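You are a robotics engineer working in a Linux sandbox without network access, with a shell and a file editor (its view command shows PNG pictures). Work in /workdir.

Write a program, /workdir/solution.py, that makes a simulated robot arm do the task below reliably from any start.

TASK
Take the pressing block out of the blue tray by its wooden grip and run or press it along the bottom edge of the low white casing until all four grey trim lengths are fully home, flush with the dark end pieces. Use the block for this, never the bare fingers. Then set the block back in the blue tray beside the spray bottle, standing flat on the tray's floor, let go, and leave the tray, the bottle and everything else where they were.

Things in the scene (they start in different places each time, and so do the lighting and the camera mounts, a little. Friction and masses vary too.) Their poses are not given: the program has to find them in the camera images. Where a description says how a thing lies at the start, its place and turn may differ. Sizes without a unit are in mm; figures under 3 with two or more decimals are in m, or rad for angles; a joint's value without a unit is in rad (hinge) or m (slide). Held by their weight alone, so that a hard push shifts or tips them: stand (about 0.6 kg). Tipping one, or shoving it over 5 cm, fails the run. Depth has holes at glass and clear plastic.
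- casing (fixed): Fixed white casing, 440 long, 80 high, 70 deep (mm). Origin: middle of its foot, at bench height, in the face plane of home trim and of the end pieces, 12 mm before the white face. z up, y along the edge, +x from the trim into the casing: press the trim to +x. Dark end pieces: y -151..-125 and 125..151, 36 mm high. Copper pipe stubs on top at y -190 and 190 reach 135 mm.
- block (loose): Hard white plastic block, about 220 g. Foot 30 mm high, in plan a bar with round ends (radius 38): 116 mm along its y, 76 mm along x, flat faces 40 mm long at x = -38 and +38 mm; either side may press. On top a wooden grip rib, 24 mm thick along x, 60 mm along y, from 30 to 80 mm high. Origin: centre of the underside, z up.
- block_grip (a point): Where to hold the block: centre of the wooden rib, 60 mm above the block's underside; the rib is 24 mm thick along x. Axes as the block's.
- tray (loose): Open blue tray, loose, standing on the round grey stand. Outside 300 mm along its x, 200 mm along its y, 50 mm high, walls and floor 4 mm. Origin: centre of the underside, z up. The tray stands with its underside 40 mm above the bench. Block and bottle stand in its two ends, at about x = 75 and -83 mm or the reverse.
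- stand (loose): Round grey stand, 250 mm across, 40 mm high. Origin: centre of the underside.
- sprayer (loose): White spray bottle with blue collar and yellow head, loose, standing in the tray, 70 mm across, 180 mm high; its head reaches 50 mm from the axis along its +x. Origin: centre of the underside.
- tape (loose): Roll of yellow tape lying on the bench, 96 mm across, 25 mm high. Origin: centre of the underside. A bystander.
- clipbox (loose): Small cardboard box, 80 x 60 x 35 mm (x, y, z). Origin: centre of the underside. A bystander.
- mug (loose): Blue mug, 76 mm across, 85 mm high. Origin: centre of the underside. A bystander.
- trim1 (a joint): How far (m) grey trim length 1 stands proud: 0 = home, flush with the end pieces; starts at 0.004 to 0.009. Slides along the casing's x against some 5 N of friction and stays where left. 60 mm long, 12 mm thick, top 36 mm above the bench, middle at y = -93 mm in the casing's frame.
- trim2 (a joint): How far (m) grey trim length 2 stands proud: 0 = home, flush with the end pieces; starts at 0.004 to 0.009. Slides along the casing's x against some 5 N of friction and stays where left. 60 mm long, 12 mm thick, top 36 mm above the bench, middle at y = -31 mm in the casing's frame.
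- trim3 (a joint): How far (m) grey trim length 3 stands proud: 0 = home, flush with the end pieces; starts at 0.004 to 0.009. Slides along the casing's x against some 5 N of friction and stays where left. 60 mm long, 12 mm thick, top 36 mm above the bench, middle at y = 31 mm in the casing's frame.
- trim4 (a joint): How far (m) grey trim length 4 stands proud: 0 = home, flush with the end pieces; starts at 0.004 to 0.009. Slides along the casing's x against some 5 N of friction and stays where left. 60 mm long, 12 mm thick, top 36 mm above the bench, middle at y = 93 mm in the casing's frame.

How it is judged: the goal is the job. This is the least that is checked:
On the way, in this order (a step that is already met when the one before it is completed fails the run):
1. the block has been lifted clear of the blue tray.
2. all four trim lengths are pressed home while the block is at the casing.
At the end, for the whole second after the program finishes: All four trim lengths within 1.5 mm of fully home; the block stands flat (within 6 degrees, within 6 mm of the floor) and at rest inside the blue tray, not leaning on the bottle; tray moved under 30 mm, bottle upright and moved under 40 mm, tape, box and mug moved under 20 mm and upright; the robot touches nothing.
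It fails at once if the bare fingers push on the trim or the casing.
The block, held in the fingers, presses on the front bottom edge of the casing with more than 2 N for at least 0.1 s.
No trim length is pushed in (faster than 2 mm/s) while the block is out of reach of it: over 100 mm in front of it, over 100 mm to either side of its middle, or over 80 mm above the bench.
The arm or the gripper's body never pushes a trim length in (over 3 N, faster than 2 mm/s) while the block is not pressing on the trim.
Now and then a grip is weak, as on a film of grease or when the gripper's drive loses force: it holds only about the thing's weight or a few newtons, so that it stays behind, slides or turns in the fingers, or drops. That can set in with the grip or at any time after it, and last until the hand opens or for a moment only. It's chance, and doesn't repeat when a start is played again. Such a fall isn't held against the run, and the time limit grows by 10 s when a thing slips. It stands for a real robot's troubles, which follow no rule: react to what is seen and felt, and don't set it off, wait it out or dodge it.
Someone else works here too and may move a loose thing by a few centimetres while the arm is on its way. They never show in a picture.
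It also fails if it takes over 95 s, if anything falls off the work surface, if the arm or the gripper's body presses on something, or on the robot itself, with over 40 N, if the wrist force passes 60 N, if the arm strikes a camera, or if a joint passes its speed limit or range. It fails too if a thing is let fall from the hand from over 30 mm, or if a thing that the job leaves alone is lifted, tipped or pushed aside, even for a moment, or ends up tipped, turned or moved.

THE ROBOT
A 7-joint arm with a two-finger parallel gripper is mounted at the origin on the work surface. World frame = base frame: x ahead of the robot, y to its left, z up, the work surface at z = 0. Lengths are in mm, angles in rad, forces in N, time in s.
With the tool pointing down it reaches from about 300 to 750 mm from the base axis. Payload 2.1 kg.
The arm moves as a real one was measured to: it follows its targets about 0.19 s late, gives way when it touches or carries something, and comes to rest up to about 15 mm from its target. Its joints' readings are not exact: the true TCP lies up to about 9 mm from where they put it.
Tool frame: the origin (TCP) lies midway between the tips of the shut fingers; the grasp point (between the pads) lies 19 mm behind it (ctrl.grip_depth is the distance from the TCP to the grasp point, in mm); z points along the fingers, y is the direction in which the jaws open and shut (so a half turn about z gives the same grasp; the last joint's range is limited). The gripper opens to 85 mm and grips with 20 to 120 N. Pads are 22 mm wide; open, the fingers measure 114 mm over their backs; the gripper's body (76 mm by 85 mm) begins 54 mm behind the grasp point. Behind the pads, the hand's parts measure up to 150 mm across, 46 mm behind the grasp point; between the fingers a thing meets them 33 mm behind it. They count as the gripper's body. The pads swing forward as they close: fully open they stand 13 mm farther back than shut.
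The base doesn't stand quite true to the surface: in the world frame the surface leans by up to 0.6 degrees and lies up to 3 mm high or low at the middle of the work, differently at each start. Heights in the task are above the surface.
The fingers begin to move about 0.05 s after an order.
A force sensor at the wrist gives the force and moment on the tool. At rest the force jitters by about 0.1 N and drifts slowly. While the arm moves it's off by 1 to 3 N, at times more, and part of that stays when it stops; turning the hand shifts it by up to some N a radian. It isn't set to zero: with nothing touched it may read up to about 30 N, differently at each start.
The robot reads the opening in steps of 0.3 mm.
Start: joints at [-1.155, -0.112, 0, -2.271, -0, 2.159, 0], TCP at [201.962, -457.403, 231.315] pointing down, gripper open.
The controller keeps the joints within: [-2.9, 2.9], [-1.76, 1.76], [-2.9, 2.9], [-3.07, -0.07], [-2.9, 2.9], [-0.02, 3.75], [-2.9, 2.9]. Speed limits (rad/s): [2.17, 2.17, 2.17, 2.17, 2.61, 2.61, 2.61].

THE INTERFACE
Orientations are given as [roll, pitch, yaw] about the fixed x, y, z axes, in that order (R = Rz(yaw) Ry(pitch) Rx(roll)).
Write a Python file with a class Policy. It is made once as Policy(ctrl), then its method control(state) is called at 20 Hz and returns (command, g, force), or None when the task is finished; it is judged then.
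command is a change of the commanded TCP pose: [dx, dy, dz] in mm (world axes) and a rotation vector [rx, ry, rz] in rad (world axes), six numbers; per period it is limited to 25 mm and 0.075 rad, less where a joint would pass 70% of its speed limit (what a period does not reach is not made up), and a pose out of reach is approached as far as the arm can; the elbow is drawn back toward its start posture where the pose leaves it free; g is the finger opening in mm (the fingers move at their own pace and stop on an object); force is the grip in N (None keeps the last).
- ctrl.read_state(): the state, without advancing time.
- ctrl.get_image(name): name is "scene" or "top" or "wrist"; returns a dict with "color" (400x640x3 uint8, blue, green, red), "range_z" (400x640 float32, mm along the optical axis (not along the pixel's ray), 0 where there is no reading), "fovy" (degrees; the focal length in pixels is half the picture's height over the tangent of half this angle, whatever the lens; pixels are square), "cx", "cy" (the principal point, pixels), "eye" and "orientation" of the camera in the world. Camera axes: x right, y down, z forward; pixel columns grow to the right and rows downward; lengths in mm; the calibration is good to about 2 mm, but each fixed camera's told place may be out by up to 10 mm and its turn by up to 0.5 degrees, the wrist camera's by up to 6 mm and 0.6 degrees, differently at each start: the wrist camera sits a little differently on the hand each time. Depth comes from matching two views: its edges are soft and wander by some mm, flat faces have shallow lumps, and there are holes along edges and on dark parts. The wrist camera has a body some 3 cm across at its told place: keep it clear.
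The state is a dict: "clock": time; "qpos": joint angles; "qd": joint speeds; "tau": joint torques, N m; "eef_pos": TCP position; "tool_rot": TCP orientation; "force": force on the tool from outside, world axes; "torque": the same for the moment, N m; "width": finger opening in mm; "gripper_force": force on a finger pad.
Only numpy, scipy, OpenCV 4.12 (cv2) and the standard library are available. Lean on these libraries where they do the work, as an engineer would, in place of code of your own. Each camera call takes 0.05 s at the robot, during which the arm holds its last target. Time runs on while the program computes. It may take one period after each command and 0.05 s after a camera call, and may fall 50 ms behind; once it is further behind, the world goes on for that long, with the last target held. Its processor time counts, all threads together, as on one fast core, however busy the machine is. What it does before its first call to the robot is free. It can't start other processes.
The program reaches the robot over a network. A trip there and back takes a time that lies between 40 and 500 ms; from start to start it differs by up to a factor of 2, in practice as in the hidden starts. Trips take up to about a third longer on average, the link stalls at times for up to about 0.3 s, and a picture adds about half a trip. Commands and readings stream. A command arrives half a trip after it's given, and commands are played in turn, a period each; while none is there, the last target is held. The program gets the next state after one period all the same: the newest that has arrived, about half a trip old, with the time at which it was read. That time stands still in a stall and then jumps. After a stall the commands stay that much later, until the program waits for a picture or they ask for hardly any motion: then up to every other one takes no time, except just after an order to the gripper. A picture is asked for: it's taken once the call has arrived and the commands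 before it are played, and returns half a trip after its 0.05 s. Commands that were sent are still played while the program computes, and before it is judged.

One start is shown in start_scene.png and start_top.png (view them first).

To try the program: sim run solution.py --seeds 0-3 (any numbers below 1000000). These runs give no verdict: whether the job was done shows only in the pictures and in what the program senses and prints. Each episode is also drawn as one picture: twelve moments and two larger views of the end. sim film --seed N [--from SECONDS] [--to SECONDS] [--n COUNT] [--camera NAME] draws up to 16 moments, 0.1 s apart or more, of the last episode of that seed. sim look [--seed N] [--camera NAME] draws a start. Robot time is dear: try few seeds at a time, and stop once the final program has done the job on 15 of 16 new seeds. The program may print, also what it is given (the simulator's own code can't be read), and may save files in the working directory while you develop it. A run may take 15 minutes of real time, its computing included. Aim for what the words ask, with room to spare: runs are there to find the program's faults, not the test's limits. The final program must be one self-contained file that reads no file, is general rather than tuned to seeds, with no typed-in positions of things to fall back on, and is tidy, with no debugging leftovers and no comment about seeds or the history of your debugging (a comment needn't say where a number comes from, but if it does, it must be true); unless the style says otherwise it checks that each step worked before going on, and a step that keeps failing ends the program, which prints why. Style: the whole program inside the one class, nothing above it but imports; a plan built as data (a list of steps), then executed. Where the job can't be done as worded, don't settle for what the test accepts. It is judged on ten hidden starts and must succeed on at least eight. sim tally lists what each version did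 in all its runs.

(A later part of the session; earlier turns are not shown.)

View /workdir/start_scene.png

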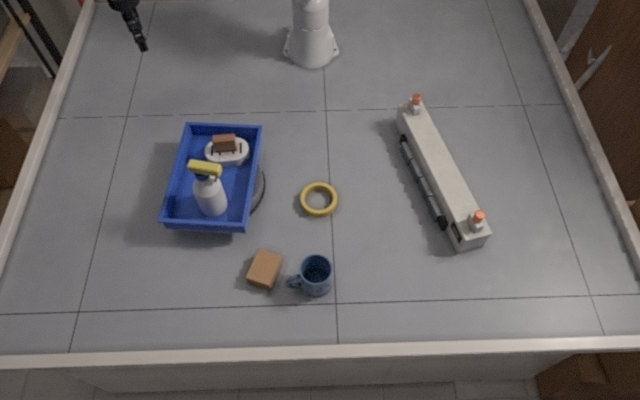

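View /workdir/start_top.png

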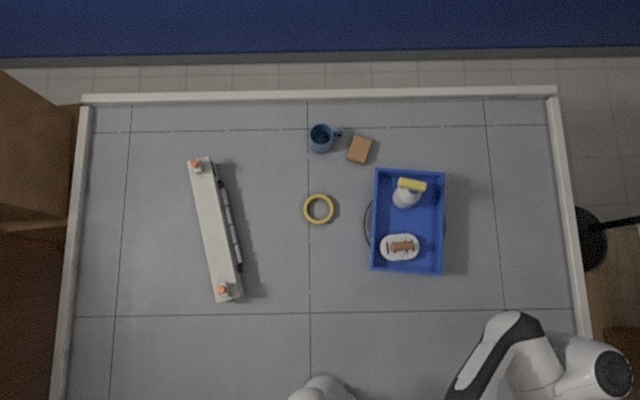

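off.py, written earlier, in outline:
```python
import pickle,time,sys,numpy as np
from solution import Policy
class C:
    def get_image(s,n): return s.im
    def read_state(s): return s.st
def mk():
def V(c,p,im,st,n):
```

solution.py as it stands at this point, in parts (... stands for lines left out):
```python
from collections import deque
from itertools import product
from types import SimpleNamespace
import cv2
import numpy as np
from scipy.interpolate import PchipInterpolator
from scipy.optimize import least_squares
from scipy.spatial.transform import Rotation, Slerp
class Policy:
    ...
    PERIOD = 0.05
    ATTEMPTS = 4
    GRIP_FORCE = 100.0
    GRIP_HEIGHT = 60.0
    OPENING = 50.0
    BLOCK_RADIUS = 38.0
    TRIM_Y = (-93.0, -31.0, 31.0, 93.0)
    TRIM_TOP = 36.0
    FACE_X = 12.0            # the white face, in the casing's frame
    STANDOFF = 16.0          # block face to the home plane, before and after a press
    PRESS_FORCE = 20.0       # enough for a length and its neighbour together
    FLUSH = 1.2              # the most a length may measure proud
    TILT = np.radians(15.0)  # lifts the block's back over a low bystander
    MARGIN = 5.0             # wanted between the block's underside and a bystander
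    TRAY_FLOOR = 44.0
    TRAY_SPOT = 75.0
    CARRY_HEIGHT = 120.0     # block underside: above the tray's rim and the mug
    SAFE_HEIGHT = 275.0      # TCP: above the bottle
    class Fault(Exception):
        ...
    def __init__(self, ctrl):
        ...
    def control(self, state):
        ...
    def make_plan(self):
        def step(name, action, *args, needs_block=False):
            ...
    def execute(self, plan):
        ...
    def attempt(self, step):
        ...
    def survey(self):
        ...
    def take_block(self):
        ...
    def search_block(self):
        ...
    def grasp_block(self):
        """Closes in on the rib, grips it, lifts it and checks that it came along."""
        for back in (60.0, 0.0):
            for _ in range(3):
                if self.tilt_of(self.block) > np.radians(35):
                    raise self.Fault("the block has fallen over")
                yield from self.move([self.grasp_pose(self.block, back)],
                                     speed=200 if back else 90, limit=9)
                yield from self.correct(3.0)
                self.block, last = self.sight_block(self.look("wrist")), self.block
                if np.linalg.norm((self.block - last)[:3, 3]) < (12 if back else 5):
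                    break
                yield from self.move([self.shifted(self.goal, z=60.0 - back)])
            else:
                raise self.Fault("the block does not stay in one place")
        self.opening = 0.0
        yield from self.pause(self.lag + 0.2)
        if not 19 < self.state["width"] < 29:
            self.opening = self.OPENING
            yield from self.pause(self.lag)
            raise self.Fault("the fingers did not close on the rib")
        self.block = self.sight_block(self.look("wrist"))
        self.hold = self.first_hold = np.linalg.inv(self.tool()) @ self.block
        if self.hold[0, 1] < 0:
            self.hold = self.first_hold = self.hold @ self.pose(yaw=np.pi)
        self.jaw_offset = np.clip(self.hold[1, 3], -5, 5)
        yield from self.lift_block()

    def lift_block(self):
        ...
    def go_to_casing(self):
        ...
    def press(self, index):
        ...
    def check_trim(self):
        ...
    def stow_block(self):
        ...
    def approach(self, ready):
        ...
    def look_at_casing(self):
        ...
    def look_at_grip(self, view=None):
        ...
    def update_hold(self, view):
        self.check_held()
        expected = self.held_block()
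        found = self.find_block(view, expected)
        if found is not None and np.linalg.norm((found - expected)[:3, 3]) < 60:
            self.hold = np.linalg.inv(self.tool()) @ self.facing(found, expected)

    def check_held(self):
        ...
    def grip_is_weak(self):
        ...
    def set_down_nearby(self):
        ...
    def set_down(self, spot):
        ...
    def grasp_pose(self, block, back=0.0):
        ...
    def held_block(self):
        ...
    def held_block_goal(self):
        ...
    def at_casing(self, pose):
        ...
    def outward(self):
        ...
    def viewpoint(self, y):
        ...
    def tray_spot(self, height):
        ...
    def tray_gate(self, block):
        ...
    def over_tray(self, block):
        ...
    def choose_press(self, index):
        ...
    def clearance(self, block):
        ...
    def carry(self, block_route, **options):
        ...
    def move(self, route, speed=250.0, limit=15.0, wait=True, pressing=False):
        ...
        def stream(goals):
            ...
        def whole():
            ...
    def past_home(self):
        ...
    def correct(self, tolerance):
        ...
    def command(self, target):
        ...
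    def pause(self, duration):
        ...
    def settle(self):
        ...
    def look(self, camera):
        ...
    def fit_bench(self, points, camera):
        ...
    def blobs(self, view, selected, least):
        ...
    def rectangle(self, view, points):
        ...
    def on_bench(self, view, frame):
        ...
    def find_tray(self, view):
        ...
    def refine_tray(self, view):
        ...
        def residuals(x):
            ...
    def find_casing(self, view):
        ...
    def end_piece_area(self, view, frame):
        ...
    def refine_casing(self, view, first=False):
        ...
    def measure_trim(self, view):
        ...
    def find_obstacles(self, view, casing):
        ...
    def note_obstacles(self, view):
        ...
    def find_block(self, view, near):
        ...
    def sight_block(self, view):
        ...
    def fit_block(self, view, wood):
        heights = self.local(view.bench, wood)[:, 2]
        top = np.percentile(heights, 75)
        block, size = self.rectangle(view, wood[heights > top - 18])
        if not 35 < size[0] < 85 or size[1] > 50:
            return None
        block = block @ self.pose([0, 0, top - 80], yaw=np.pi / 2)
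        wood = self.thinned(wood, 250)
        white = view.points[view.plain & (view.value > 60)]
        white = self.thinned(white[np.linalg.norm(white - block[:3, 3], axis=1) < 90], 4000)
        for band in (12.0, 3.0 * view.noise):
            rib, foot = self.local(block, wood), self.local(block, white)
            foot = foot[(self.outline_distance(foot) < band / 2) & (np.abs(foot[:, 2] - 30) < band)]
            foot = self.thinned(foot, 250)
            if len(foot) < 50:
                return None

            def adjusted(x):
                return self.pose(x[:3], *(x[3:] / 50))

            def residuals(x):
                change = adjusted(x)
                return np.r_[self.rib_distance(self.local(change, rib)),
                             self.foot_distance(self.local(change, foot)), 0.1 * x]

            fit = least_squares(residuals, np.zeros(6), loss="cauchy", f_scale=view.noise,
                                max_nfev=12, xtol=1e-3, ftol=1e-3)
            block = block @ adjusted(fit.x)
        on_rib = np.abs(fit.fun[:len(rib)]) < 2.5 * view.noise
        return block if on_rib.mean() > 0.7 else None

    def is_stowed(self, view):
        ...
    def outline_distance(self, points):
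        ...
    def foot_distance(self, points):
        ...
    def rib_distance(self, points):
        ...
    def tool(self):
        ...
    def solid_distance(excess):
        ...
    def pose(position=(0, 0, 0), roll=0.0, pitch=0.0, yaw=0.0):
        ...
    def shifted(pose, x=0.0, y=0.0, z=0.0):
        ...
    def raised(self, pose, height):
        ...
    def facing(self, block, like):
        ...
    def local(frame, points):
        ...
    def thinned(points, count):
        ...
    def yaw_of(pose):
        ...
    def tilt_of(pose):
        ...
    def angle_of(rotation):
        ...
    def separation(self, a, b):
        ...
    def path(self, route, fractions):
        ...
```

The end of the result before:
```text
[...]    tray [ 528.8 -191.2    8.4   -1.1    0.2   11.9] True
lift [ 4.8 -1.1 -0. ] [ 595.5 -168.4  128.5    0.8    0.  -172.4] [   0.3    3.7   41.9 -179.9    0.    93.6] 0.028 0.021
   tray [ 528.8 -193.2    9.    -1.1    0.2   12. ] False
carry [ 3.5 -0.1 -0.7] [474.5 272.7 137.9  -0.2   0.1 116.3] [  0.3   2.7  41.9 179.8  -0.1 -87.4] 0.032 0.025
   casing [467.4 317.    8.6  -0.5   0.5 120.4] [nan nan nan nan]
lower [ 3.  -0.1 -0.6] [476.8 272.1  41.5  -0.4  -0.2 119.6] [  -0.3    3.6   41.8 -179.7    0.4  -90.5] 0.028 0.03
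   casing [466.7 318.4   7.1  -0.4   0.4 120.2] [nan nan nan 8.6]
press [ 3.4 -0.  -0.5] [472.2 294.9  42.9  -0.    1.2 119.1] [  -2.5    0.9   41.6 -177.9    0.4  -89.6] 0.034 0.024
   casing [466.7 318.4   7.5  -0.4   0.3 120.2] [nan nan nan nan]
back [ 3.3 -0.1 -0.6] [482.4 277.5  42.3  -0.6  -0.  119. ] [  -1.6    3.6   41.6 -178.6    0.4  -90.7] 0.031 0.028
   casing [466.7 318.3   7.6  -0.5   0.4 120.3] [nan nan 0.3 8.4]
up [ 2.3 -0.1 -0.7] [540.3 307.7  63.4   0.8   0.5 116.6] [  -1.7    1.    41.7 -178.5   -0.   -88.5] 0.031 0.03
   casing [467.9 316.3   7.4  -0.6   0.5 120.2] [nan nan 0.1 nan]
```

```bash
cd /workdir; python3 - <<'E'
s=open('solution.py').read()
s=s.replace('''        wood = self.thinned(wood, 250)
        white =''','''        white =''')
s=s.replace('''rib, foot = self.local(block, wood), self.local(block, white)''','''rib, foot = self.local(block, self.thinned(wood, 250)), self.local(block, white)''')
s=s.replace('''        on_rib = np.abs(fit.fun[:len(rib)]) < 2.5 * view.noise
        return block if on_rib.mean() > 0.7 else None
''','''        if np.mean(np.abs(fit.fun[:len(rib)]) < 2.5 * view.noise) < 0.7:
            return None
        rib = self.local(block, wood)
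        rib = rib[(np.abs(rib[:, 2] - 80) < 2.5 * view.noise) & (np.abs(rib[:, 1]) < 26), :2]
        if len(rib) < 25:
            return None
        bands = [rib[np.abs(rib[:, 1] - y) < 3 * view.noise] for y in np.arange(-21, 22, 6)]
        spine = [(band[:, 1].mean(), np.percentile(band[:, 0], (3, 97)).mean())
                 for band in bands if len(band) > 5]
        if len(spine) < 4:
            return block
        slope, offset = np.polyfit(*np.transpose(spine), 1)
        return block @ self.pose([offset, 0, 0], yaw=-np.arctan(slope))
''')
s=s.replace('''            self.hold = np.linalg.inv(self.tool()) @ self.facing(found, expected)
''','''            self.hold = self.squared(np.linalg.inv(self.tool()) @ found)

    def squared(self, hold):
        """The hold with the rib parallel to the pads, which is truer than its picture."""
        skew = np.arctan2(hold[1, 1], hold[1, 0]) - (np.pi if hold[1, 0] < 0 else 0)
        return hold @ self.pose(yaw=skew + (np.pi if hold[1, 0] < 0 else 0))
''').replace('''        skew = np.arctan2(hold[1, 1], hold[1, 0]) - (np.pi if hold[1, 0] < 0 else 0)
        return hold @ self.pose(yaw=skew + (np.pi if hold[1, 0] < 0 else 0))
''','''        return hold @ self.pose(yaw=np.arctan2(hold[1, 1], hold[1, 0]))
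''')
s=s.replace('''        self.hold = self.first_hold = np.linalg.inv(self.tool()) @ self.block
        if self.hold[0, 1] < 0:
            self.hold = self.first_hold = self.hold @ self.pose(yaw=np.pi)
''','''        self.hold = self.first_hold = self.squared(np.linalg.inv(self.tool()) @ self.block)
''')
open('solution.py','w').write(s)
E
python3 off.py | grep -v '^   '
cat > devtail.py <<'E'


import pickle, sys, traceback
np.set_printoptions(suppress=True,precision=1,linewidth=200)
Base = Policy
def _S(T): return None if T is None else np.r_[T[:3,3],np.degrees(Rotation.from_matrix(T[:3,:3]).as_euler('xyz'))]
class _C:
    def __init__(s,c): s.c=c;s.grip_depth=c.grip_depth;s.I=[]
    def get_image(s,n): s.n=n;s.im=s.c.get_image(n);return s.im
    def read_state(s):
        st=s.c.read_state();s.I.append((s.n,s.p.tag,s.im,st,dict(casing=s.p.casing,tray=s.p.tray,block=s.p.block,hold=s.p.hold)));return st
class Policy(Base):
    def __init__(s,c):
        c=_C(c);c.p=s;s.tag='';s.L=[];s.T=[];Base.__init__(s,c)
    def control(s,st):
        try: r=Base.control(s,st)
        except Exception: traceback.print_exc(file=sys.stdout);r=None
        s.L.append(dict(st,tag=s.tag,goal=s.goal,target=s.target,hold=s.hold,casing=s.casing))
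        if r is None or (st['clock']>93 and not hasattr(s,'sv')):
            s.sv=1;k=int(s.ctrl.I[0][2]['eye'][0]*1000);print('LOG',k,' '.join(s.T))
            pickle.dump((s.L,s.ctrl.I,s.obstacles),open(f'/workdir/d/r{k}.pkl','wb'))
        return r
    def attempt(s,step):
        s.tag=step.name;s.T.append(f"{s.state['clock']:.1f}");return (yield from Base.attempt(s,step))
    def choose_press(s,i):
        h=Base.choose_press(s,i);c=min(s.clearance(h),s.clearance(s.shifted(h,x=-s.STANDOFF)))
        if c<10 or s.tilt_of(h)>.1: print(' choose',i,_S(h),round(c,1))
        return h
    def move(s,route,**k):
        f0=s.state['force']
        yield from Base.move(s,route,**k)
        if k.get('pressing'): print(f" press t={s.state['clock']:.1f} d={s.push_depth:.0f}",_S(np.linalg.inv(s.casing)@s.held_block()),s.casing[:3,:3].T@(s.state['force']-f0))
E
cat > go.sh <<'E'
cat solution.py devtail.py > dev.py; sim run dev.py --seeds $1
E
sh go.sh 1
```

```text
1 top [ 517.8 -169.6   10.8] [442.7 330.7 118.7] [ 584.6 -146.    41.9   -0.9   -1.4 -172. ] 78 0.2
1 scene [ 534.5 -180.1   10.3] [458.7 315.7 119.3] [ 608.3 -155.7   41.8    0.2    0.8 -173. ] 156 0.09
2 top [ 598.4 -211.   178.5] [495.6 247.1  87.6] [ 517.9 -200.6   50.4    0.1    2.1 -177.5] 93 0.08
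2 scene [ 585.4 -204.7  178. ] [478.8 258.7  87.7] [ 508.3 -192.1   30.9   -1.6    0.1 -169.9] 104 0.1
3 top [ 563.6 -234.6    5.9] [557.8 171.3  98.9] [ 633.3 -224.8   48.9   -0.5   -1.6 -167.7] 75 0.1
3 scene [ 566.9 -229.     7.3] [557.8 179.2  99.2] [ 644.7 -214.5   35.9   -1.9    4.2 -164.6] 99 0.11
4 top [ 547.5 -195.6  177.7] [501.3 178.4  77.6] [ 619.2 -186.5   36.4   -2.2   -2.5  173.6] 99 0.1
4 scene [ 553.7 -194.8  178.2] [499.3 178.9  78.3] [ 631.4 -186.    54.1    0.9   -0.2  166.9] 78 0.14
5 top [ 468.4 -312.1  154.1] [615.8 124.   84.7] [ 392.9 -278.9   37.1   -0.9   -0.2  170.6] 85 0.1
5 scene [ 475.4 -318.4  155.4] [611.4 121.   85.6] [ 398.7 -284.4   43.2   -2.7   -0.4  156.8] 119 0.1
6 top [ 600.2 -164.7    9.7] [441.5 266.  102.5] [ 515.2 -198.3   45.     0.6   -1.9 -160.7] 92 0.09
6 scene [ 609.7 -161.6    9.5] [448.5 266.7 102.4] [ 527.  -194.7   46.2   -1.2   -0.8 -155.2] 151 0.1
7 top [ 576.6 -204.4    9.1] [588.  194.1  85.6] [ 646.1 -199.4   44.8    1.4   -1.6 -170. ] 75 0.11
7 scene [ 571.8 -196.9    8.7] [583.6 202.6  85.1] [ 646.  -192.    43.6   -0.6    0.9 -171.3] 90 0.12
8 top [ 616.  -212.9    9.7] [545.1 181.5  96.8] [ 687.6 -213.7   46.3    0.2    0.6 -171.7] 37 0.11
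8 scene [ 627.  -212.    10.2] [552.1 182.7  96.6] [ 702.2 -214.1   37.6    1.1    0.5 -171.2] 97 0.1
above [ 6.  -1.2 -0. ] [ 597.8 -170.3   52.6    0.7   -0.2 -170. ] [  24.1   -8.5  227.4 -179.7    0.    86.1] 0.032 0.025
low [ 5.1 -1.1 -0. ] [ 598.4 -167.2   51.8    0.9   -0.1 -169.5] [  22.8   -7.7   96.8 -179.3   -0.1   86.2] 0.025 0.018
grasp [ 4.5 -1.1 -0. ] [ 598.  -166.4   51.     0.7   -0.3 -169.2] [   0.4    0.5   41.6 -179.6    0.1   90.5] 0.026 0.022
grasp [ 4.4 -1.1 -0. ] [ 596.2 -166.8   50.9    0.5   -0.2 -168.7] [   0.2    2.8   41.9 -179.9    0.1   89.9] 0.027 0.032
lift [ 4.8 -1.1 -0. ] [ 596.4 -168.3  128.5    0.8   -0.  -168.9] [   0.4    2.7   41.9 -179.9    0.    90.1] 0.037 0.021
carry [ 3.5 -0.1 -0.7] [474.5 272.7 137.9  -0.2   0.1 119. ] [  0.3   2.7  41.9 179.8  -0.1 -90. ] 0.029 0.024
lower [ 3.  -0.1 -0.6] [476.1 273.4  41.5  -0.4  -0.2 119.5] [  -0.3    2.1   41.8 -179.7    0.4  -90.4] 0.033 0.04
press [ 3.4 -0.  -0.5] [472.8 293.8  42.9  -0.    1.2 120.3] [  -2.5    2.2   41.6 -177.9    0.4  -90.8] 0.037 0.034
back [ 3.3 -0.1 -0.6] [481.7 278.8  42.3  -0.6  -0.  119. ] [  -1.6    2.1   41.6 -178.6    0.4  -90.7] 0.033 0.034
up [ 2.3 -0.1 -0.7] [541.  306.3  63.4   0.9   0.5 118.7] [  -1.8    2.5   41.7 -178.5    0.   -90.7] 0.043 0.039
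seed 1: ran (56.06 s, 0.84 s of it while the program computed)
  peaks (forces smoothed over 0.04 s; joint_speed as a share of its limit): {'wrist_N': 23.38, 'joint_speed': 0.6}
  printed:
     press t=23.2 d=25 [-40.1 -93.8  12.6   0.   -1.2 179.9] [-10.   -0.2   1.2]
     press t=24.1 d=42 [-36.2 -94.3  13.    0.1  -2.  179.9] [-5.   1.6  1.3]
     press t=25.0 d=57 [-36.1 -94.7  13.5   0.2  -2.8 179.8] [-4.6  0.8  0.9]
     press t=30.5 d=58 [ -36.   -32.4   10.8    0.2   -1.2 -179.8] [-22.4   1.9   2.2]
     press t=35.1 d=52 [ -35.6   29.7   11.5    0.3   -0.5 -179.9] [-22.8   1.6   2.8]
     press t=39.5 d=45 [-36.   94.3  11.8  -0.    0.  179.9] [-21.9   2.7   3.6]
    Trim proud by (mm): [ 0.3 -0.  -0.1 -0.4]
    Done: the trim is home and the block is back in the tray.
    LOG 346603 0.0 0.4 11.3 16.0 25.7 31.3 35.8 40.2 42.4
seed 1 drawn, picture: /workdir/pics/film_10_1.png
1 run
```

View /workdir/pics/film_10_1.png

```bash
cd /workdir; cat > lg.py <<'E'
import sys
from off import *
L,I,O=pickle.load(open(f'd/r{sys.argv[1]}.pkl','rb'));t0,t1,k=float(sys.argv[2]),float(sys.argv[3]),int(sys.argv[4])
for l in L[::k]:
    if t0<=l['clock']<=t1:
        T=Policy.pose(l['eef_pos'],*l['tool_rot']);Ci=np.linalg.inv(l['casing']) if len(sys.argv)<6 else np.eye(4);h=l['hold'] if l['hold'] is not None else np.eye(4)
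        print(f"{l['clock']:.2f}",l['tag'][:12],'goal',S(Ci@l['goal']@h)[:3],'act',S(Ci@T@h),'off',Ci[:3,:3]@(l['target']-l['goal'])[:3,3],'F',Ci[:3,:3]@l['force'],round(l['width'],1),round(l['gripper_force']))
E
python3 lg.py 346603 0 57 6
```

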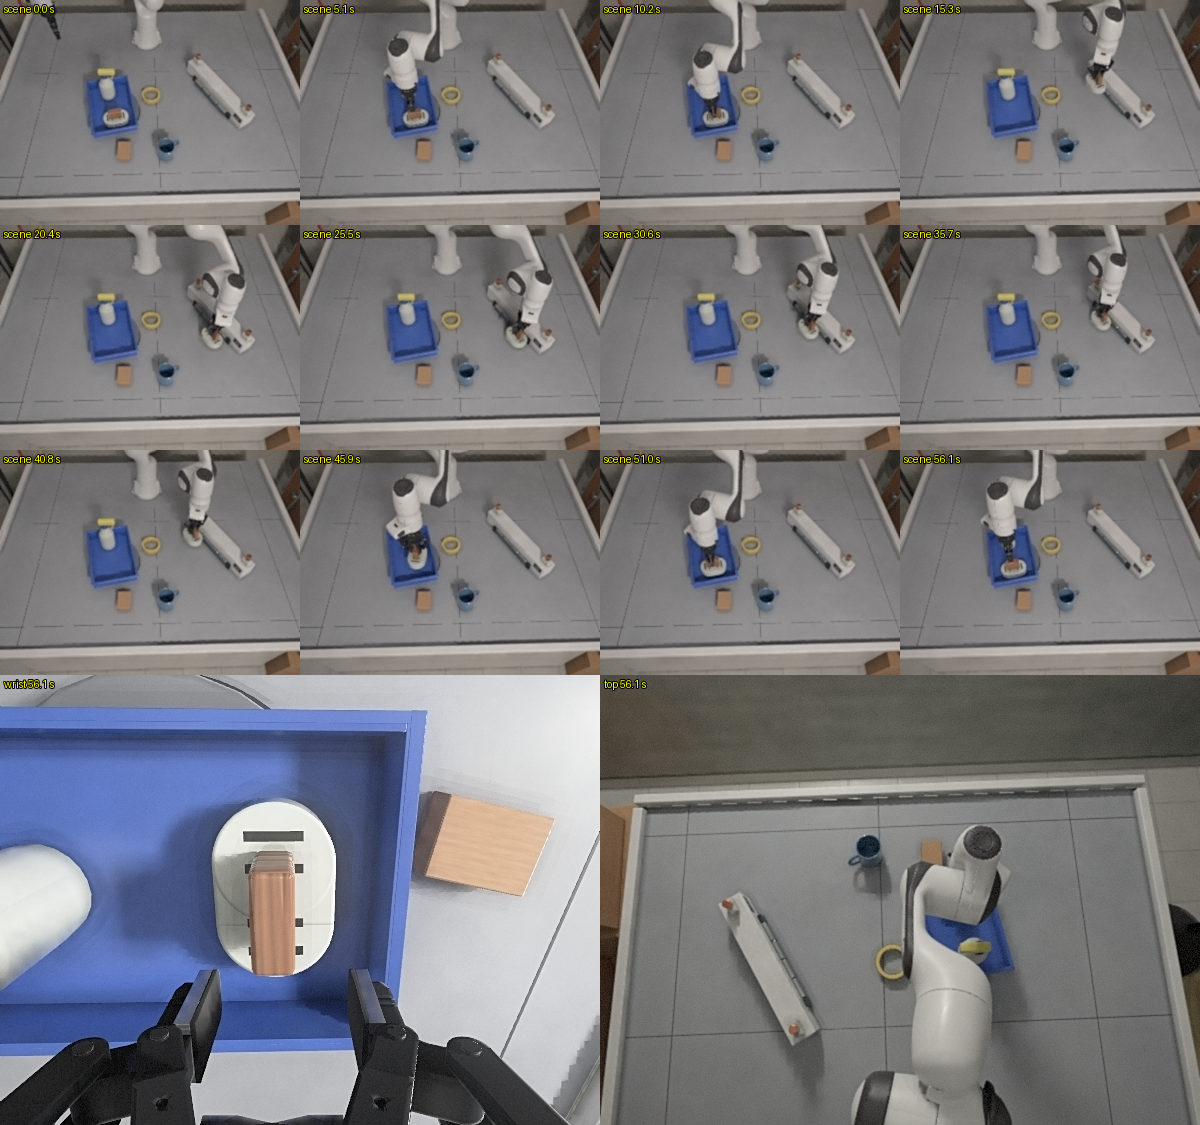

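```text
0.00 survey the b goal [-571.5  590.9  230.4] act [-571.5  590.9  230.4 -179.6   -0.4  175.1] off [0. 0. 0.] F [-5.6  2.1 -2.5] 85.4 0
0.61 take the blo goal [-571.2  590.6  252.5] act [-571.6  590.9  230.4 -179.6   -0.4  175.1] off [0. 0. 0.] F [-5.6  2.  -2.7] 83.6 0
0.90 take the blo goal [-567.4  570.1  262. ] act [-573.4  591.1  235.  -179.6   -0.7  175.1] off [0. 0. 0.] F [-5.2  1.7 -2.8] 50.0 0
1.21 take the blo goal [-553.8  495.8  270.3] act [-573.7  586.7  250.8 -179.6   -1.   173.6] off [0. 0. 0.] F [-5.4  2.8 -2.7] 50.0 0
1.52 take the blo goal [-529.9  363.9  275.1] act [-568.8  536.   261.6  180.    -0.9  170.3] off [0. 0. 0.] F [-6.4  3.5 -2.1] 50.0 0
1.81 take the blo goal [-502.5  212.9  276.9] act [-550.5  425.7  268.6 -179.9   -1.2  166.9] off [0. 0. 0.] F [-4.7  2.8 -1.4] 50.0 0
2.12 take the blo goal [-484.6  114.   277.5] act [-510.5  279.1  275.  -179.3   -2.1  163.4] off [0. 0. 0.] F [-4.6  2.3 -3. ] 50.0 0
2.42 take the blo goal [-483.1  106.1  277.5] act [-480.5  152.6  278.  -178.5   -1.5  160.9] off [0. 0. 0.] F [-5.7  1.  -1.5] 50.0 0
2.72 take the blo goal [-483.1  106.1  277.5] act [-477.7  108.5  272.1 -178.6   -0.4  160. ] off [0. 0. 0.] F [-5.4  1.3 -2.8] 50.0 0
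3.02 take the blo goal [-483.1  106.1  277.5] act [-484.1  111.7  272.5 -178.8   -0.5  159.3] off [0. 0. 0.] F [-5.4  2.3 -2.4] 50.0 0
3.71 take the blo goal [-489.7  105.8  248.9] act [-484.5  111.2  272.1 -179.    -0.9  159.4] off [0. 0. 0.] F [-5.2  1.9 -2.7] 50.0 0
4.01 take the blo goal [-502.5  105.3  193.6] act [-485.3  112.9  265.4 -179.6   -0.7  159.2] off [0. 0. 0.] F [-4.7  2.4 -2.1] 50.0 0
4.31 take the blo goal [-510.9  105.   157.4] act [-494.7  112.2  216.8  180.    -0.3  159.4] off [0. 0. 0.] F [-6.1  1.2 -2.9] 50.0 0
4.61 take the blo goal [-511.1  105.   156.4] act [-505.5  112.2  163.8  179.6   -0.3  160.1] off [0. 0. 0.] F [-6.   1.9 -2.6] 50.0 0
4.91 take the blo goal [-511.1  105.   156.4] act [-507.9  111.7  152.1  179.5   -0.4  160.5] off [0. 0. 0.] F [-5.5  2.1 -2.3] 50.0 0
5.21 take the blo goal [-511.1  105.   156.4] act [-508.5  111.8  151.6  179.3   -0.7  160.6] off [-3.2 -6.6  4.4] F [-5.4  1.8 -2.1] 50.0 0
5.51 take the blo goal [-511.1  105.   156.4] act [-511.   106.4  154.  -179.9   -1.4  161.4] off [-3.2 -6.6  4.4] F [-5.4  2.  -2.4] 50.0 0
6.20 take the blo goal [-511.1  104.9  153. ] act [-512.7  106.4  154.3  180.    -2.   161.8] off [-3.2 -6.6  4.4] F [-5.1  2.4 -2.4] 50.0 0
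6.49 take the blo goal [-510.8  104.5  132.5] act [-512.9  106.5  154.4  180.    -2.   161.8] off [-3.2 -6.6  4.4] F [-5.3  2.3 -2.6] 50.0 0
6.80 take the blo goal [-510.4  103.9  107.6] act [-513.7  106.   149.1 -179.8   -2.3  161.8] off [-3.2 -6.6  4.4] F [-5.2  1.9 -2.5] 50.0 0
7.08 take the blo goal [-510.2  103.6   95.6] act [-512.6  105.6  124.5 -179.9   -2.2  162. ] off [-3.2 -6.6  4.4] F [-5.3  2.2 -2.4] 50.0 0
7.40 take the blo goal [-510.2  103.6   95.6] act [-512.4  105.1  101.9 -180.    -2.1  162.1] off [-3.2 -6.6  4.4] F [-5.7  2.2 -2.8] 50.0 0
7.69 take the blo goal [-510.2  103.6   95.6] act [-512.8  105.1   98.8  180.    -2.3  162.1] off [-2.3 -7.1  3.3] F [-5.5  2.1 -2.3] 50.0 0
8.00 take the blo goal [-510.2  103.6   95.6] act [-513.3  105.4   98.8  179.9   -2.4  162.2] off [-0.5 -8.1  1.2] F [-5.6  2.  -2.1] 50.0 0
8.30 take the blo goal [-510.2  103.6   95.6] act [-511.3  104.2   97.8 -179.8   -1.8  161.6] off [-0.5 -8.1  1.2] F [-5.3  2.2 -2.2] 50.0 0
8.97 take the blo goal [-510.2  103.6   95.6] act [-511.1  104.1   97.4 -179.8   -1.7  161.6] off [-0.5 -8.1  1.2] F [-5.3  2.3 -2.4] 49.5 0
9.28 take the blo goal [-510.2  103.6   95.6] act [-511.5  103.5   97.9 -179.7   -1.8  161.6] off [-0.5 -8.1  1.2] F [-4.9  1.8 -2. ] 22.8 98
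9.90 take the blo goal [-508.3  105.4   65.7] act [-509.   105.4   53.6    1.1    0.3   71.6] off [-0.5 -8.1  1.2] F [-4.4  2.9  1.6] 22.8 98
10.20 take the blo goal [-508.3  105.7  111.7] act [-509.1  105.2   53.9    1.1    0.3   71.6] off [-0.5 -8.1  1.2] F [-5.3  1.8 -3.7] 22.8 98
10.51 take the blo goal [-508.1  105.8  132.8] act [-514.   101.9   76.6    1.7    1.    71.6] off [-0.5 -8.1  1.2] F [-6.5  1.7 -5.3] 22.8 98
10.81 take the blo goal [-508.1  105.8  132.8] act [-514.8  101.5  122.6    2.1    1.4   71.5] off [-0.5 -8.1  1.2] F [-5.   2.  -3.1] 22.8 98
11.88 carry it to  goal [-512.1  103.2  129.3] act [-513.9  102.1  127.8    2.1    1.5   71.5] off [-0.5 -8.1  1.2] F [-5.6  1.9 -4.4] 22.8 98
12.18 carry it to  goal [-497.6   96.8  128.9] act [-514.   102.2  127.8    2.1    1.5   71.5] off [-0.5 -8.1  1.2] F [-5.6  1.9 -4.2] 22.8 98
12.47 carry it to  goal [-418.8   72.3  133. ] act [-511.5  101.9  125.7    2.1    1.3   70.3] off [-0.5 -8.1  1.2] F [-6.   2.8 -3.2] 22.8 98
12.78 carry it to  goal [-356.5   58.9  133.1] act [-464.5   77.9  121.     1.6    0.9   63.2] off [-0.5 -8.1  1.2] F [-7.3  3.  -3.5] 22.8 98
13.07 carry it to  goal [-294.4   47.8  132.4] act [-382.1   51.4  125.     1.3    0.4   61.2] off [-0.5 -8.1  1.2] F [-4.7  1.7 -3.7] 22.8 98
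13.38 carry it to  goal [-233.    38.   131.5] act [-322.    46.1  125.8    1.    -0.3   75.6] off [-0.5 -8.1  1.2] F [-5.3  1.6 -3.9] 22.8 98
13.67 carry it to  goal [-179.1   31.7  130.4] act [-260.5   36.5  124.8    0.9   -0.4   93.7] off [-0.5 -8.1  1.2] F [-5.7  0.6 -4.4] 22.8 98
13.97 carry it to  goal [-137.8   30.   129.1] act [-203.6   29.8  124.2    0.9   -0.7  113.2] off [-0.5 -8.1  1.2] F [-5.   1.3 -3.6] 22.8 98
14.27 carry it to  goal [-110.7   32.7  127.7] act [-160.    26.8  123.1    0.9   -1.   131.8] off [-0.5 -8.1  1.2] F [-5.3  1.7 -3.6] 22.8 98
14.57 carry it to  goal [-96.5  38.2 126.3] act [-127.6   27.7  121.7    0.5   -1.1  149.1] off [-0.5 -8.1  1.2] F [-4.3  1.3 -4.7] 22.8 98
14.87 carry it to  goal [-91.   43.3 125.3] act [-108.    32.1  120.3    0.1   -1.1  163.6] off [-0.5 -8.1  1.2] F [-4.8  1.5 -3.6] 22.8 98
15.18 carry it to  goal [-90.  45. 125.] act [-97.8  37.9 119.1  -0.2  -1.  174.3] off [-0.5 -8.1  1.2] F [-4.7  1.2 -4.5] 22.8 98
15.47 carry it to  goal [-90.  45. 125.] act [-96.1  41.8 118.8  -0.3  -1.  179.2] off [-0.5 -8.1  1.2] F [-5.   1.3 -3.9] 22.8 98
16.18 press trim 1 goal [-68.2  53.8 117.9] act [-74.3  51.8 111.8  -1.1  -0.3 178.4] off [-0.8 -8.1  1. ] F [-4.4  1.7 -4.4] 22.8 98
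16.48 press trim 1 goal [-66.1  31.3 108.3] act [-74.4  51.7 111.8  -1.1  -0.3 178.4] off [-0.8 -8.1  1. ] F [-4.6  1.9 -4.4] 22.8 98
16.78 press trim 1 goal [-59.2 -40.5  77.5] act [-72.6  47.4 112.   -0.5  -0.3 178.6] off [-0.8 -8.1  1. ] F [-4.8  2.4 -4. ] 22.8 98
17.09 press trim 1 goal [-54. -93.  55.] act [-63.    3.8  98.3   0.6   0.3 179.9] off [-0.8 -8.1  1. ] F [-4.2  2.5 -3.9] 22.8 98
17.39 press trim 1 goal [-54. -93.  55.] act [ -55.4  -70.3   63.1    1.2    0.6 -179.4] off [-0.8 -8.1  1. ] F [-4.9  0.7 -5.4] 22.8 98
17.69 press trim 1 goal [-54. -93.  55.] act [ -54.2  -92.4   46.2    1.3    0.7 -179.3] off [-0.8 -8.1  1. ] F [-4.1  1.1 -4.9] 22.8 98
17.98 press trim 1 goal [-51.6 -93.1  56.1] act [ -52.   -95.3   49.9    1.5    0.9 -179.3] off [-0.8 -8.1  1. ] F [-4.2  1.6 -4.1] 22.8 98
18.67 press trim 1 goal [-54. -93.  55.] act [ -53.2  -95.1   49.6    1.5    0.6 -179.2] off [-1.3 -7.2  6.3] F [-4.6  1.7 -3.9] 22.8 98
18.97 press trim 1 goal [-54. -93.  55.] act [ -56.1  -92.5   50.8    0.7    0.2 -179.6] off [-1.3 -7.2  6.3] F [-4.8  1.9 -4.5] 22.8 98
19.27 press trim 1 goal [-54.  -93.   54.6] act [ -55.7  -93.4   55.2    0.3   -0.1 -179.9] off [-1.3 -7.2  6.3] F [-4.6  1.4 -4.2] 22.8 98
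19.57 press trim 1 goal [-54.  -93.   38.4] act [ -56.9  -93.2   55.     0.3   -0.3 -179.9] off [-1.3 -7.2  6.3] F [-4.7  1.4 -4.3] 22.8 98
19.88 press trim 1 goal [-54.  -93.   16.3] act [ -57.4  -91.3   50.6   -0.1   -0.4 -179.9] off [-1.3 -7.2  6.3] F [-4.8  1.3 -3.9] 22.8 98
20.17 press trim 1 goal [-54. -93.  10.] act [ -57.6  -86.2   30.5   -1.2   -0.5 -179.9] off [-1.3 -7.2  6.3] F [-4.2  1.4 -3.7] 22.8 98
20.47 press trim 1 goal [-54. -93.  10.] act [ -57.9  -85.6   12.7   -1.4   -0.5 -179.9] off [-1.3 -7.2  6.3] F [-4.9  1.3 -5. ] 22.8 98
21.16 press trim 1 goal [-54. -93.  10.] act [ -59.3  -86.    11.8   -1.3   -0.8 -179.8] off [  1.8 -11.1   5.2] F [-4.9  1.6 -3.8] 22.8 98
21.47 press trim 1 goal [-54. -93.  10.] act [ -59.1  -87.3   12.1   -1.1   -0.8 -179.8] off [  3.4 -13.1   4.7] F [-4.6  1.9 -3.9] 22.8 98
21.77 press trim 1 goal [-54. -93.  10.] act [ -56.8  -93.3   12.5   -0.    -0.7 -179.8] off [  3.4 -13.1   4.7] F [-4.5  1.5 -4. ] 22.8 98
22.06 press trim 1 goal [-43.4 -93.   10. ] act [ -56.3  -93.4   12.3   -0.    -0.6 -179.8] off [  3.4 -13.1   4.7] F [-4.4  1.6 -4.1] 22.8 98
22.37 press trim 1 goal [-23.6 -93.   10. ] act [ -52.4  -93.5   12.3   -0.    -0.5 -179.8] off [  3.4 -13.1   4.7] F [-4.7  1.6 -4. ] 22.8 98
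22.67 press trim 1 goal [-13. -93.  10.] act [ -42.   -93.6   12.3   -0.    -0.8 -180. ] off [  3.4 -13.1   4.7] F [-10.6   1.7  -2.8] 22.8 98
22.97 press trim 1 goal [-13. -93.  10.] act [-41.1 -93.8  12.5   0.   -1.1 179.9] off [  3.4 -13.1   4.7] F [-14.5   1.2  -2.5] 22.8 98
23.27 press trim 1 goal [-10.3 -93.   10. ] act [-40.  -93.9  12.6   0.   -1.2 179.9] off [  3.4 -13.1   4.7] F [-14.2   1.1  -2.7] 22.8 98
23.57 press trim 1 goal [  4.5 -93.   10. ] act [-40.  -93.9  12.7   0.1  -1.3 179.9] off [  3.4 -13.1   4.7] F [-14.4   1.4  -2.6] 22.8 98
23.87 press trim 1 goal [  4.5 -93.   10. ] act [-36.2 -94.2  12.9   0.1  -1.7 179.9] off [  3.4 -13.1   4.7] F [-19.6   2.5  -1.5] 22.8 99
24.17 press trim 1 goal [  7.3 -93.   10. ] act [-36.3 -94.3  13.1   0.1  -2.  179.9] off [  3.4 -13.1   4.7] F [-19.2   2.7  -1.3] 22.8 99
24.47 press trim 1 goal [ 18.8 -93.   10. ] act [-36.2 -94.3  13.1   0.1  -2.  179.9] off [  3.4 -13.1   4.7] F [-19.9   3.   -1.1] 22.8 99
24.77 press trim 1 goal [ 18.8 -93.   10. ] act [-36.  -94.7  13.4   0.2  -2.7 179.8] off [  3.4 -13.1   4.7] F [-24.2   3.1  -0.6] 22.8 99
25.06 press trim 1 goal [ 11.2 -93.   10. ] act [-36.  -94.7  13.5   0.2  -2.9 179.8] off [  3.4 -13.1   4.7] F [-23.9   3.5  -0.5] 22.8 99
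25.37 press trim 1 goal [-28.4 -93.   10. ] act [-36.3 -94.7  13.5   0.2  -2.9 179.8] off [  3.4 -13.1   4.7] F [-21.7   3.3  -1. ] 22.8 99
25.65 press trim 1 goal [-54. -93.  10.] act [-37.6 -94.6  13.3   0.2  -2.8 179.5] off [  3.4 -13.1   4.7] F [-8.8  2.1 -3.8] 22.8 99
25.97 press trim 2 goal [-54.  -80.9  10. ] act [-50.  -94.   12.4   0.   -1.5 179. ] off [  3.4 -13.1   4.7] F [-4.8  1.2 -3.9] 22.8 99
26.25 press trim 2 goal [-54.  -33.1  10. ] act [-60.5 -93.7  12.1   0.   -1.5 178.9] off [  3.4 -13.1   4.7] F [-4.6  1.  -4. ] 22.8 99
26.57 press trim 2 goal [-54. -31.  10.] act [-57.7 -68.2   1.4   0.   -1.3 179.1] off [  3.4 -13.1   4.7] F [-4.1  1.1 -5.3] 22.8 99
26.87 press trim 2 goal [-54. -31.  10.] act [-56.9 -39.7   5.7  -0.2  -1.1 179. ] off [  3.4 -13.1   4.7] F [-4.6  1.9 -3.9] 22.8 99
27.55 press trim 2 goal [-54. -31.  10.] act [-59.2 -38.1   7.   -0.2  -1.6 179. ] off [  3.4 -13.1   4.7] F [-4.5  1.5 -4.5] 22.8 99
27.86 press trim 2 goal [-54. -31.  10.] act [-58.8 -38.3   7.   -0.2  -1.5 179. ] off [ 7.4 -5.8  7.8] F [-4.5  1.3 -4.5] 22.8 99
28.16 press trim 2 goal [-54. -31.  10.] act [-51.8 -33.6   7.7  -0.1   0.1 179.8] off [ 7.4 -5.8  7.8] F [-4.2  1.4 -4.3] 22.8 99
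28.45 press trim 2 goal [-53.2 -31.   10. ] act [-52.2 -31.7   9.7  -0.    0.3 180. ] off [ 7.4 -5.8  7.8] F [-4.9  1.4 -4.1] 22.8 99
28.76 press trim 2 goal [-42.5 -31.   10. ] act [ -51.8  -31.5    9.5   -0.     0.3 -180. ] off [ 7.4 -5.8  7.8] F [-4.8  1.4 -4.3] 22.8 99
29.05 press trim 2 goal [-23.9 -31.   10. ] act [ -47.4  -31.6    9.5    0.     0.4 -179.6] off [ 7.4 -5.8  7.8] F [-4.8  0.8 -4.4] 22.8 99
29.35 press trim 2 goal [ -3.5 -31.   10. ] act [ -40.5  -32.1    9.6    0.1    0.6 -179.1] off [ 7.4 -5.8  7.8] F [-11.1   1.7  -4.1] 22.8 99
29.65 press trim 2 goal [ 13.1 -31.   10. ] act [ -36.4  -32.1    9.8    0.1    0.5 -179.4] off [ 7.4 -5.8  7.8] F [-21.5   2.3  -2.5] 22.8 99
29.94 press trim 2 goal [ 19.9 -31.   10. ] act [ -36.   -32.2   10.4    0.2   -0.5 -179.7] off [ 7.4 -5.8  7.8] F [-24.8   2.8  -2.2] 22.8 100
30.26 press trim 2 goal [ 19.9 -31.   10. ] act [ -36.   -32.4   10.8    0.2   -1.1 -179.8] off [ 7.4 -5.8  7.8] F [-27.6   3.2  -1.9] 22.8 100
30.56 press trim 2 goal [ 16.3 -31.   10. ] act [ -35.9  -32.4   10.8    0.2   -1.2 -179.8] off [ 7.4 -5.8  7.8] F [-27.4   3.3  -1.7] 22.8 100
30.85 press trim 2 goal [-20.7 -31.   10. ] act [ -36.   -32.5   10.8    0.2   -1.2 -179.8] off [ 7.4 -5.8  7.8] F [-26.5   3.3  -1.8] 22.8 100
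31.16 press trim 2 goal [-53.1 -31.   10. ] act [ -37.1  -32.2   10.7    0.2   -1.2 -179.9] off [ 7.4 -5.8  7.8] F [-13.3   1.6  -3.8] 22.8 99
31.46 press trim 3 goal [-54.  -24.2  10. ] act [ -41.5  -31.9   10.2    0.2    0.2 -180. ] off [ 7.4 -5.8  7.8] F [-4.1  1.6 -3.8] 22.8 99
31.75 press trim 3 goal [-54.   23.4  10. ] act [-53.6 -31.    9.7   0.1   0.3 179.9] off [ 7.4 -5.8  7.8] F [-4.8  1.3 -4.1] 22.8 99
32.06 press trim 3 goal [-54.  31.  10.] act [-52.1  -6.1   5.7  -0.1   0.4 180. ] off [ 7.4 -5.8  7.8] F [-4.5  0.8 -4.4] 22.8 99
32.35 press trim 3 goal [-54.  31.  10.] act [ -51.4   29.6    8.3   -0.3    0.5 -180. ] off [ 7.4 -5.8  7.8] F [-3.9  2.6 -3.8] 22.8 99
33.04 press trim 3 goal [-54.3  31.    9.8] act [ -52.6   31.5   10.3   -0.     0.7 -180. ] off [ 7.4 -5.8  7.8] F [-4.4  1.8 -4. ] 22.8 99
33.34 press trim 3 goal [-48.7  31.   10. ] act [ -52.5   31.5   10.3   -0.     0.7 -180. ] off [ 7.4 -5.8  7.8] F [-4.5  1.8 -3.9] 22.8 99
33.62 press trim 3 goal [-32.2  31.   10. ] act [ -50.1   31.4   10.4    0.     0.8 -179.8] off [ 7.4 -5.8  7.8] F [-4.4  1.7 -4. ] 22.8 99
33.92 press trim 3 goal [-11.5  31.   10. ] act [ -41.6   31.    10.5    0.1    0.9 -179. ] off [ 7.4 -5.8  7.8] F [-9.1  1.1 -4.1] 22.8 99
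34.23 press trim 3 goal [ 6.1 31.  10. ] act [ -38.5   30.    10.8    0.3    0.8 -179.4] off [ 7.4 -5.8  7.8] F [-15.9   1.8  -2.8] 22.8 99
34.53 press trim 3 goal [13.6 31.  10. ] act [ -35.8   29.8   11.3    0.3    0.1 -179.8] off [ 7.4 -5.8  7.8] F [-23.8   3.1  -1.6] 22.8 100
34.84 press trim 3 goal [13.6 31.  10. ] act [ -35.7   29.7   11.5    0.3   -0.4 -179.9] off [ 7.4 -5.8  7.8] F [-27.4   3.2  -1.3] 22.8 100
35.14 press trim 3 goal [ 9.9 31.  10. ] act [ -35.7   29.7   11.5    0.3   -0.5 -179.9] off [ 7.4 -5.8  7.8] F [-27.2   3.3  -1.1] 22.8 100
35.43 press trim 3 goal [-27.4  31.   10. ] act [ -35.8   29.7   11.5    0.3   -0.5 -179.9] off [ 7.4 -5.8  7.8] F [-25.9   3.4  -1.1] 22.8 100
35.73 press trim 3 goal [-54.  31.  10.] act [ -36.7   29.9   11.4    0.3   -0.5 -180. ] off [ 7.4 -5.8  7.8] F [-12.1   1.5  -3.9] 22.8 100
36.04 press trim 4 goal [-54.   43.1  10. ] act [ -41.9   30.3   11.1    0.3    0.6 -179.9] off [ 7.4 -5.8  7.8] F [-4.3  1.7 -3.9] 22.8 100
36.33 press trim 4 goal [-54.   90.9  10. ] act [ -49.6   32.4   10.1    0.1    0.7 -179.9] off [ 7.4 -5.8  7.8] F [-4.7  1.  -4.1] 22.8 100
36.63 press trim 4 goal [-54.  93.  10.] act [ -49.1   65.5    5.8   -0.3    0.7 -179.9] off [ 7.4 -5.8  7.8] F [-4.1  1.9 -4.3] 22.8 100
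36.94 press trim 4 goal [-54.  93.  10.] act [ -48.7   94.2   10.2   -0.3    0.8 -179.9] off [ 7.4 -5.8  7.8] F [-4.3  1.9 -3.7] 22.8 100
37.62 press trim 4 goal [-54.  93.  10.] act [ -50.8   94.1   11.    -0.1    0.5 -179.9] off [ 7.4 -5.8  7.8] F [-4.7  1.4 -3.9] 22.8 100
37.91 press trim 4 goal [-46.3  93.   10. ] act [ -50.6   94.1   11.    -0.1    0.6 -179.9] off [ 7.4 -5.8  7.8] F [-4.5  1.3 -3.9] 22.8 100
38.21 press trim 4 goal [-28.4  93.   10. ] act [ -49.6   94.    11.    -0.1    0.7 -179.9] off [ 7.4 -5.8  7.8] F [-5.   1.1 -4.2] 22.8 100
38.51 press trim 4 goal [-8.5 93.  10. ] act [ -38.9   94.    11.1   -0.1    0.8 -179.1] off [ 7.4 -5.8  7.8] F [-9.1  1.6 -3.8] 22.8 100
38.81 press trim 4 goal [ 5.3 93.  10. ] act [ -36.6   94.4   11.1   -0.1    0.8 -179.9] off [ 7.4 -5.8  7.8] F [-18.2   2.9  -1.6] 22.8 100
39.11 press trim 4 goal [ 7.4 93.  10. ] act [-36.1  94.3  11.6  -0.1   0.3 180. ] off [ 7.4 -5.8  7.8] F [-24.6   3.8  -0.5] 22.8 100
39.41 press trim 4 goal [ 7.4 93.  10. ] act [-36.   94.3  11.8  -0.    0.  179.9] off [ 7.4 -5.8  7.8] F [-26.3   4.1  -0.4] 22.8 100
39.72 press trim 4 goal [-12.9  93.   10. ] act [-36.   94.3  11.8  -0.    0.  179.9] off [ 7.4 -5.8  7.8] F [-26.7   4.1  -0.4] 22.8 100
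40.01 press trim 4 goal [-50.1  93.   10. ] act [-36.4  94.4  11.8  -0.1   0.  179.9] off [ 7.4 -5.8  7.8] F [-18.7   3.   -2.2] 22.8 100
40.30 check the tr goal [-54.1  92.8  27.1] act [-37.3  94.6  11.6  -0.1   0.3 179.9] off [ 7.4 -5.8  7.8] F [-4.7  1.5 -4.1] 22.8 100
40.62 check the tr goal [-55.8  88.1  78.2] act [ -47.1   94.2   12.1   -0.     0.8 -179.9] off [ 7.4 -5.8  7.8] F [-5.   1.5 -4.9] 22.8 100
40.91 check the tr goal [-75.3  34.9 115.7] act [ -47.5   89.4   39.9    0.8    0.9 -179.9] off [ 7.4 -5.8  7.8] F [-4.   1.7 -3.9] 22.8 100
41.21 check the tr goal [-90.  -5. 125.] act [-51.9  70.6  97.    1.6   1.2 179.9] off [ 7.4 -5.8  7.8] F [-4.8  2.7 -3.5] 22.8 100
41.51 check the tr goal [-90.  -5. 125.] act [-75.4  18.5 132.9   2.5   1.  179.8] off [ 7.4 -5.8  7.8] F [-5.6  0.9 -2.6] 22.8 100
41.81 check the tr goal [-90.  -5. 125.] act [-84.2  -4.6 126.5   1.9   0.9 179.8] off [ 7.4 -5.8  7.8] F [-4.7  1.5 -4. ] 22.8 100
42.49 put the bloc goal [-83.1  -5.1 125.3] act [-79.5  -5.1 125.7   1.7   1.2 179.9] off [ 7.4 -5.8  7.9] F [-4.5  1.6 -4. ] 22.8 100
42.79 put the bloc goal [-82.1  -4.4 125.7] act [-79.5  -5.2 125.7   1.7   1.2 179.9] off [ 7.4 -5.8  7.9] F [-4.4  1.7 -4.1] 22.8 100
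43.09 put the bloc goal [-110.     4.1  125.3] act [ -78.    -5.4  125.7    1.8    1.5 -179.1] off [ 7.4 -5.8  7.9] F [-4.2  1.7 -3.9] 22.8 100
43.39 put the bloc goal [-183.9   26.8  124.1] act [ -89.9   -4.3  125.2    1.9    1.3 -172.8] off [ 7.4 -5.8  7.9] F [-3.9  2.  -3.5] 22.8 100
43.68 put the bloc goal [-291.7   59.9  122.5] act [-141.9    7.4  122.9    1.9    0.8 -163. ] off [ 7.4 -5.8  7.9] F [-4.2  1.8 -3.2] 22.8 100
43.99 put the bloc goal [-371.2   83.8  121.2] act [-245.7   41.9  121.4    1.4    0.3 -149.9] off [ 7.4 -5.8  7.9] F [-3.8  1.5 -4.2] 22.8 100
44.29 put the bloc goal [-398.6   93.1  120.6] act [-344.2   83.4  125.9    0.8   -0.1 -134.6] off [ 7.4 -5.8  7.9] F [-4.1  3.  -4.1] 22.8 100
44.59 put the bloc goal [-423.6  101.8  120. ] act [-382.6   94.   123.5    0.6    0.  -136. ] off [ 7.4 -5.8  7.9] F [-4.1  1.8 -3.8] 22.8 100
44.88 put the bloc goal [-445.3  109.5  119.5] act [-404.1   99.7  122.6    0.4    0.1 -152.5] off [ 7.4 -5.8  7.9] F [-4.9  1.3 -3.8] 22.8 100
45.19 put the bloc goal [-462.8  115.7  119.1] act [-428.8  108.9  122.5    0.3    0.  -172.4] off [ 7.4 -5.8  7.9] F [-3.6  1.1 -4.2] 22.8 100
45.48 put the bloc goal [-476.   120.2  118.7] act [-446.8  115.2  122.     0.3    0.   169.2] off [ 7.4 -5.8  7.9] F [-4.6  1.5 -3. ] 22.8 100
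45.79 put the bloc goal [-485.2  123.2  118.4] act [-462.8  120.6  121.4    0.2   -0.   149. ] off [ 7.4 -5.8  7.9] F [-5.   1.5 -4.3] 22.8 100
46.09 put the bloc goal [-490.9  124.8  118.3] act [-473.5  124.1  121.     0.2   -0.1  130.9] off [ 7.4 -5.8  7.9] F [-4.1  1.2 -3.9] 22.8 100
46.39 put the bloc goal [-493.9  125.3  118.1] act [-480.3  125.9  120.7    0.1   -0.2  114.2] off [ 7.4 -5.8  7.9] F [-4.3  1.8 -4.7] 22.8 100
46.69 put the bloc goal [-495.   125.3  118.1] act [-484.   126.5  120.4    0.1   -0.1   99.6] off [ 7.4 -5.8  7.9] F [-5.4  1.5 -4.3] 22.8 100
46.99 put the bloc goal [-495.3  125.1  118.1] act [-485.9  126.8  120.2    0.    -0.1   87.7] off [ 7.4 -5.8  7.9] F [-5.1  2.3 -3.5] 22.8 100
47.28 put the bloc goal [-495.2  124.9  118.1] act [-487.1  127.2  120.2   -0.    -0.1   79.1] off [ 7.4 -5.8  7.9] F [-5.1  2.  -3.8] 22.8 100
47.59 put the bloc goal [-495.2  124.9  118.1] act [-486.3  126.   120.    -0.3   -0.    73.9] off [ 7.4 -5.8  7.9] F [-5.8  2.4 -3.9] 22.8 100
47.89 put the bloc goal [-495.1  125.3  117.4] act [-485.4  125.   119.7   -0.7    0.1   72.6] off [ 7.4 -5.8  7.9] F [-5.3  1.9 -3.7] 22.8 100
48.51 put the bloc goal [-494.4  124.6   90.4] act [-485.   124.1  119.3   -0.9    0.2   72.5] off [ 7.4 -5.8  7.9] F [-5.5  1.9 -3.6] 22.8 100
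48.82 put the bloc goal [-494.2  124.8   59.4] act [-482.   125.2  110.9   -1.4   -0.4   72.5] off [ 7.4 -5.8  7.9] F [-5.   2.3 -3.5] 22.8 100
49.12 put the bloc goal [-494.1  124.9   56.4] act [-482.1  126.2   77.4   -1.5   -1.1   72.5] off [ 7.4 -5.8  7.9] F [-6.2  2.  -4.3] 22.8 100
49.42 put the bloc goal [-494.1  124.9   56.4] act [-481.7  126.5   58.    -1.7   -1.3   72.6] off [ 7.4 -5.8  7.9] F [-5.9  2.4 -4.7] 22.8 100
50.10 put the bloc goal [-494.1  124.9   56.4] act [-482.2  125.9   57.7   -1.6   -1.1   72.7] off [-2.7 -7.2  6.7] F [-5.9  2.4 -3.8] 22.8 100
50.41 put the bloc goal [-494.1  124.9   56.4] act [-489.3  126.1   58.8   -0.2   -0.9   72.2] off [-2.7 -7.2  6.7] F [-6.   2.4 -3.1] 22.8 100
50.71 put the bloc goal [-494.1  124.9   53.7] act [-492.6  126.1   59.5    0.6   -0.9   71.9] off [-2.7 -7.2  6.7] F [-5.7  2.4 -3.6] 22.8 100
51.00 put the bloc goal [-494.   125.    40.1] act [-492.6  125.9   59.3    0.7   -0.9   71.9] off [-2.7 -7.2  6.7] F [-5.6  2.2 -3.4] 22.8 100
51.31 put the bloc goal [-493.9  125.1   33.4] act [-493.6  125.3   51.6    0.7   -0.8   71.9] off [-2.7 -7.2  6.7] F [-5.1  2.  -3.8] 22.8 100
51.60 put the bloc goal [-493.9  125.1   33.4] act [-493.9  125.3   40.2    0.7   -0.8   71.9] off [-2.7 -7.2  6.7] F [-5.2  3.2  0.1] 22.8 100
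51.90 put the bloc goal [-493.9  125.1   35.2] act [-494.   125.3   40.1    0.7   -0.8   71.9] off [-2.7 -7.2  6.7] F [-5.1  2.8  1.2] 22.8 101
52.21 put the bloc goal [-493.9  125.1   35.2] act [-494.   125.3   40.1    0.7   -0.8   71.9] off [-2.7 -7.2  6.7] F [-5.   2.8  0.6] 22.8 100
52.50 put the bloc goal [-497.   122.5   79.1] act [-497.   122.7   84.1  179.3   -1.3  162. ] off [-2.7 -7.2  6.7] F [-5.1  2.7  0.6] 22.8 100
52.81 put the bloc goal [-497.   122.5   79.1] act [-497.2  122.6   84.1  179.4   -1.3  161.9] off [-2.7 -7.2  6.7] F [-5.6  2.2 -2.4] 38.5 0
53.11 put the bloc goal [-496.7  122.2   92.3] act [-497.2  122.3   84.   179.4   -1.4  161.9] off [-2.7 -7.2  6.7] F [-5.4  2.2 -2.4] 50.0 0
53.40 put the bloc goal [-495.9  121.4  137.2] act [-497.4  122.2   84.4  179.4   -1.4  161.9] off [-2.7 -7.2  6.7] F [-5.1  2.8 -2.8] 50.0 0
53.71 put the bloc goal [-495.4  120.9  164. ] act [-501.4  116.4  113.1 -179.5   -1.9  162. ] off [-2.7 -7.2  6.7] F [-5.3  1.2 -2.8] 50.0 0
54.00 put the bloc goal [-495.4  120.9  164. ] act [-500.6  114.8  158.8 -179.1   -2.   162. ] off [-2.7 -7.2  6.7] F [-5.4  2.  -1.3] 50.0 0
```

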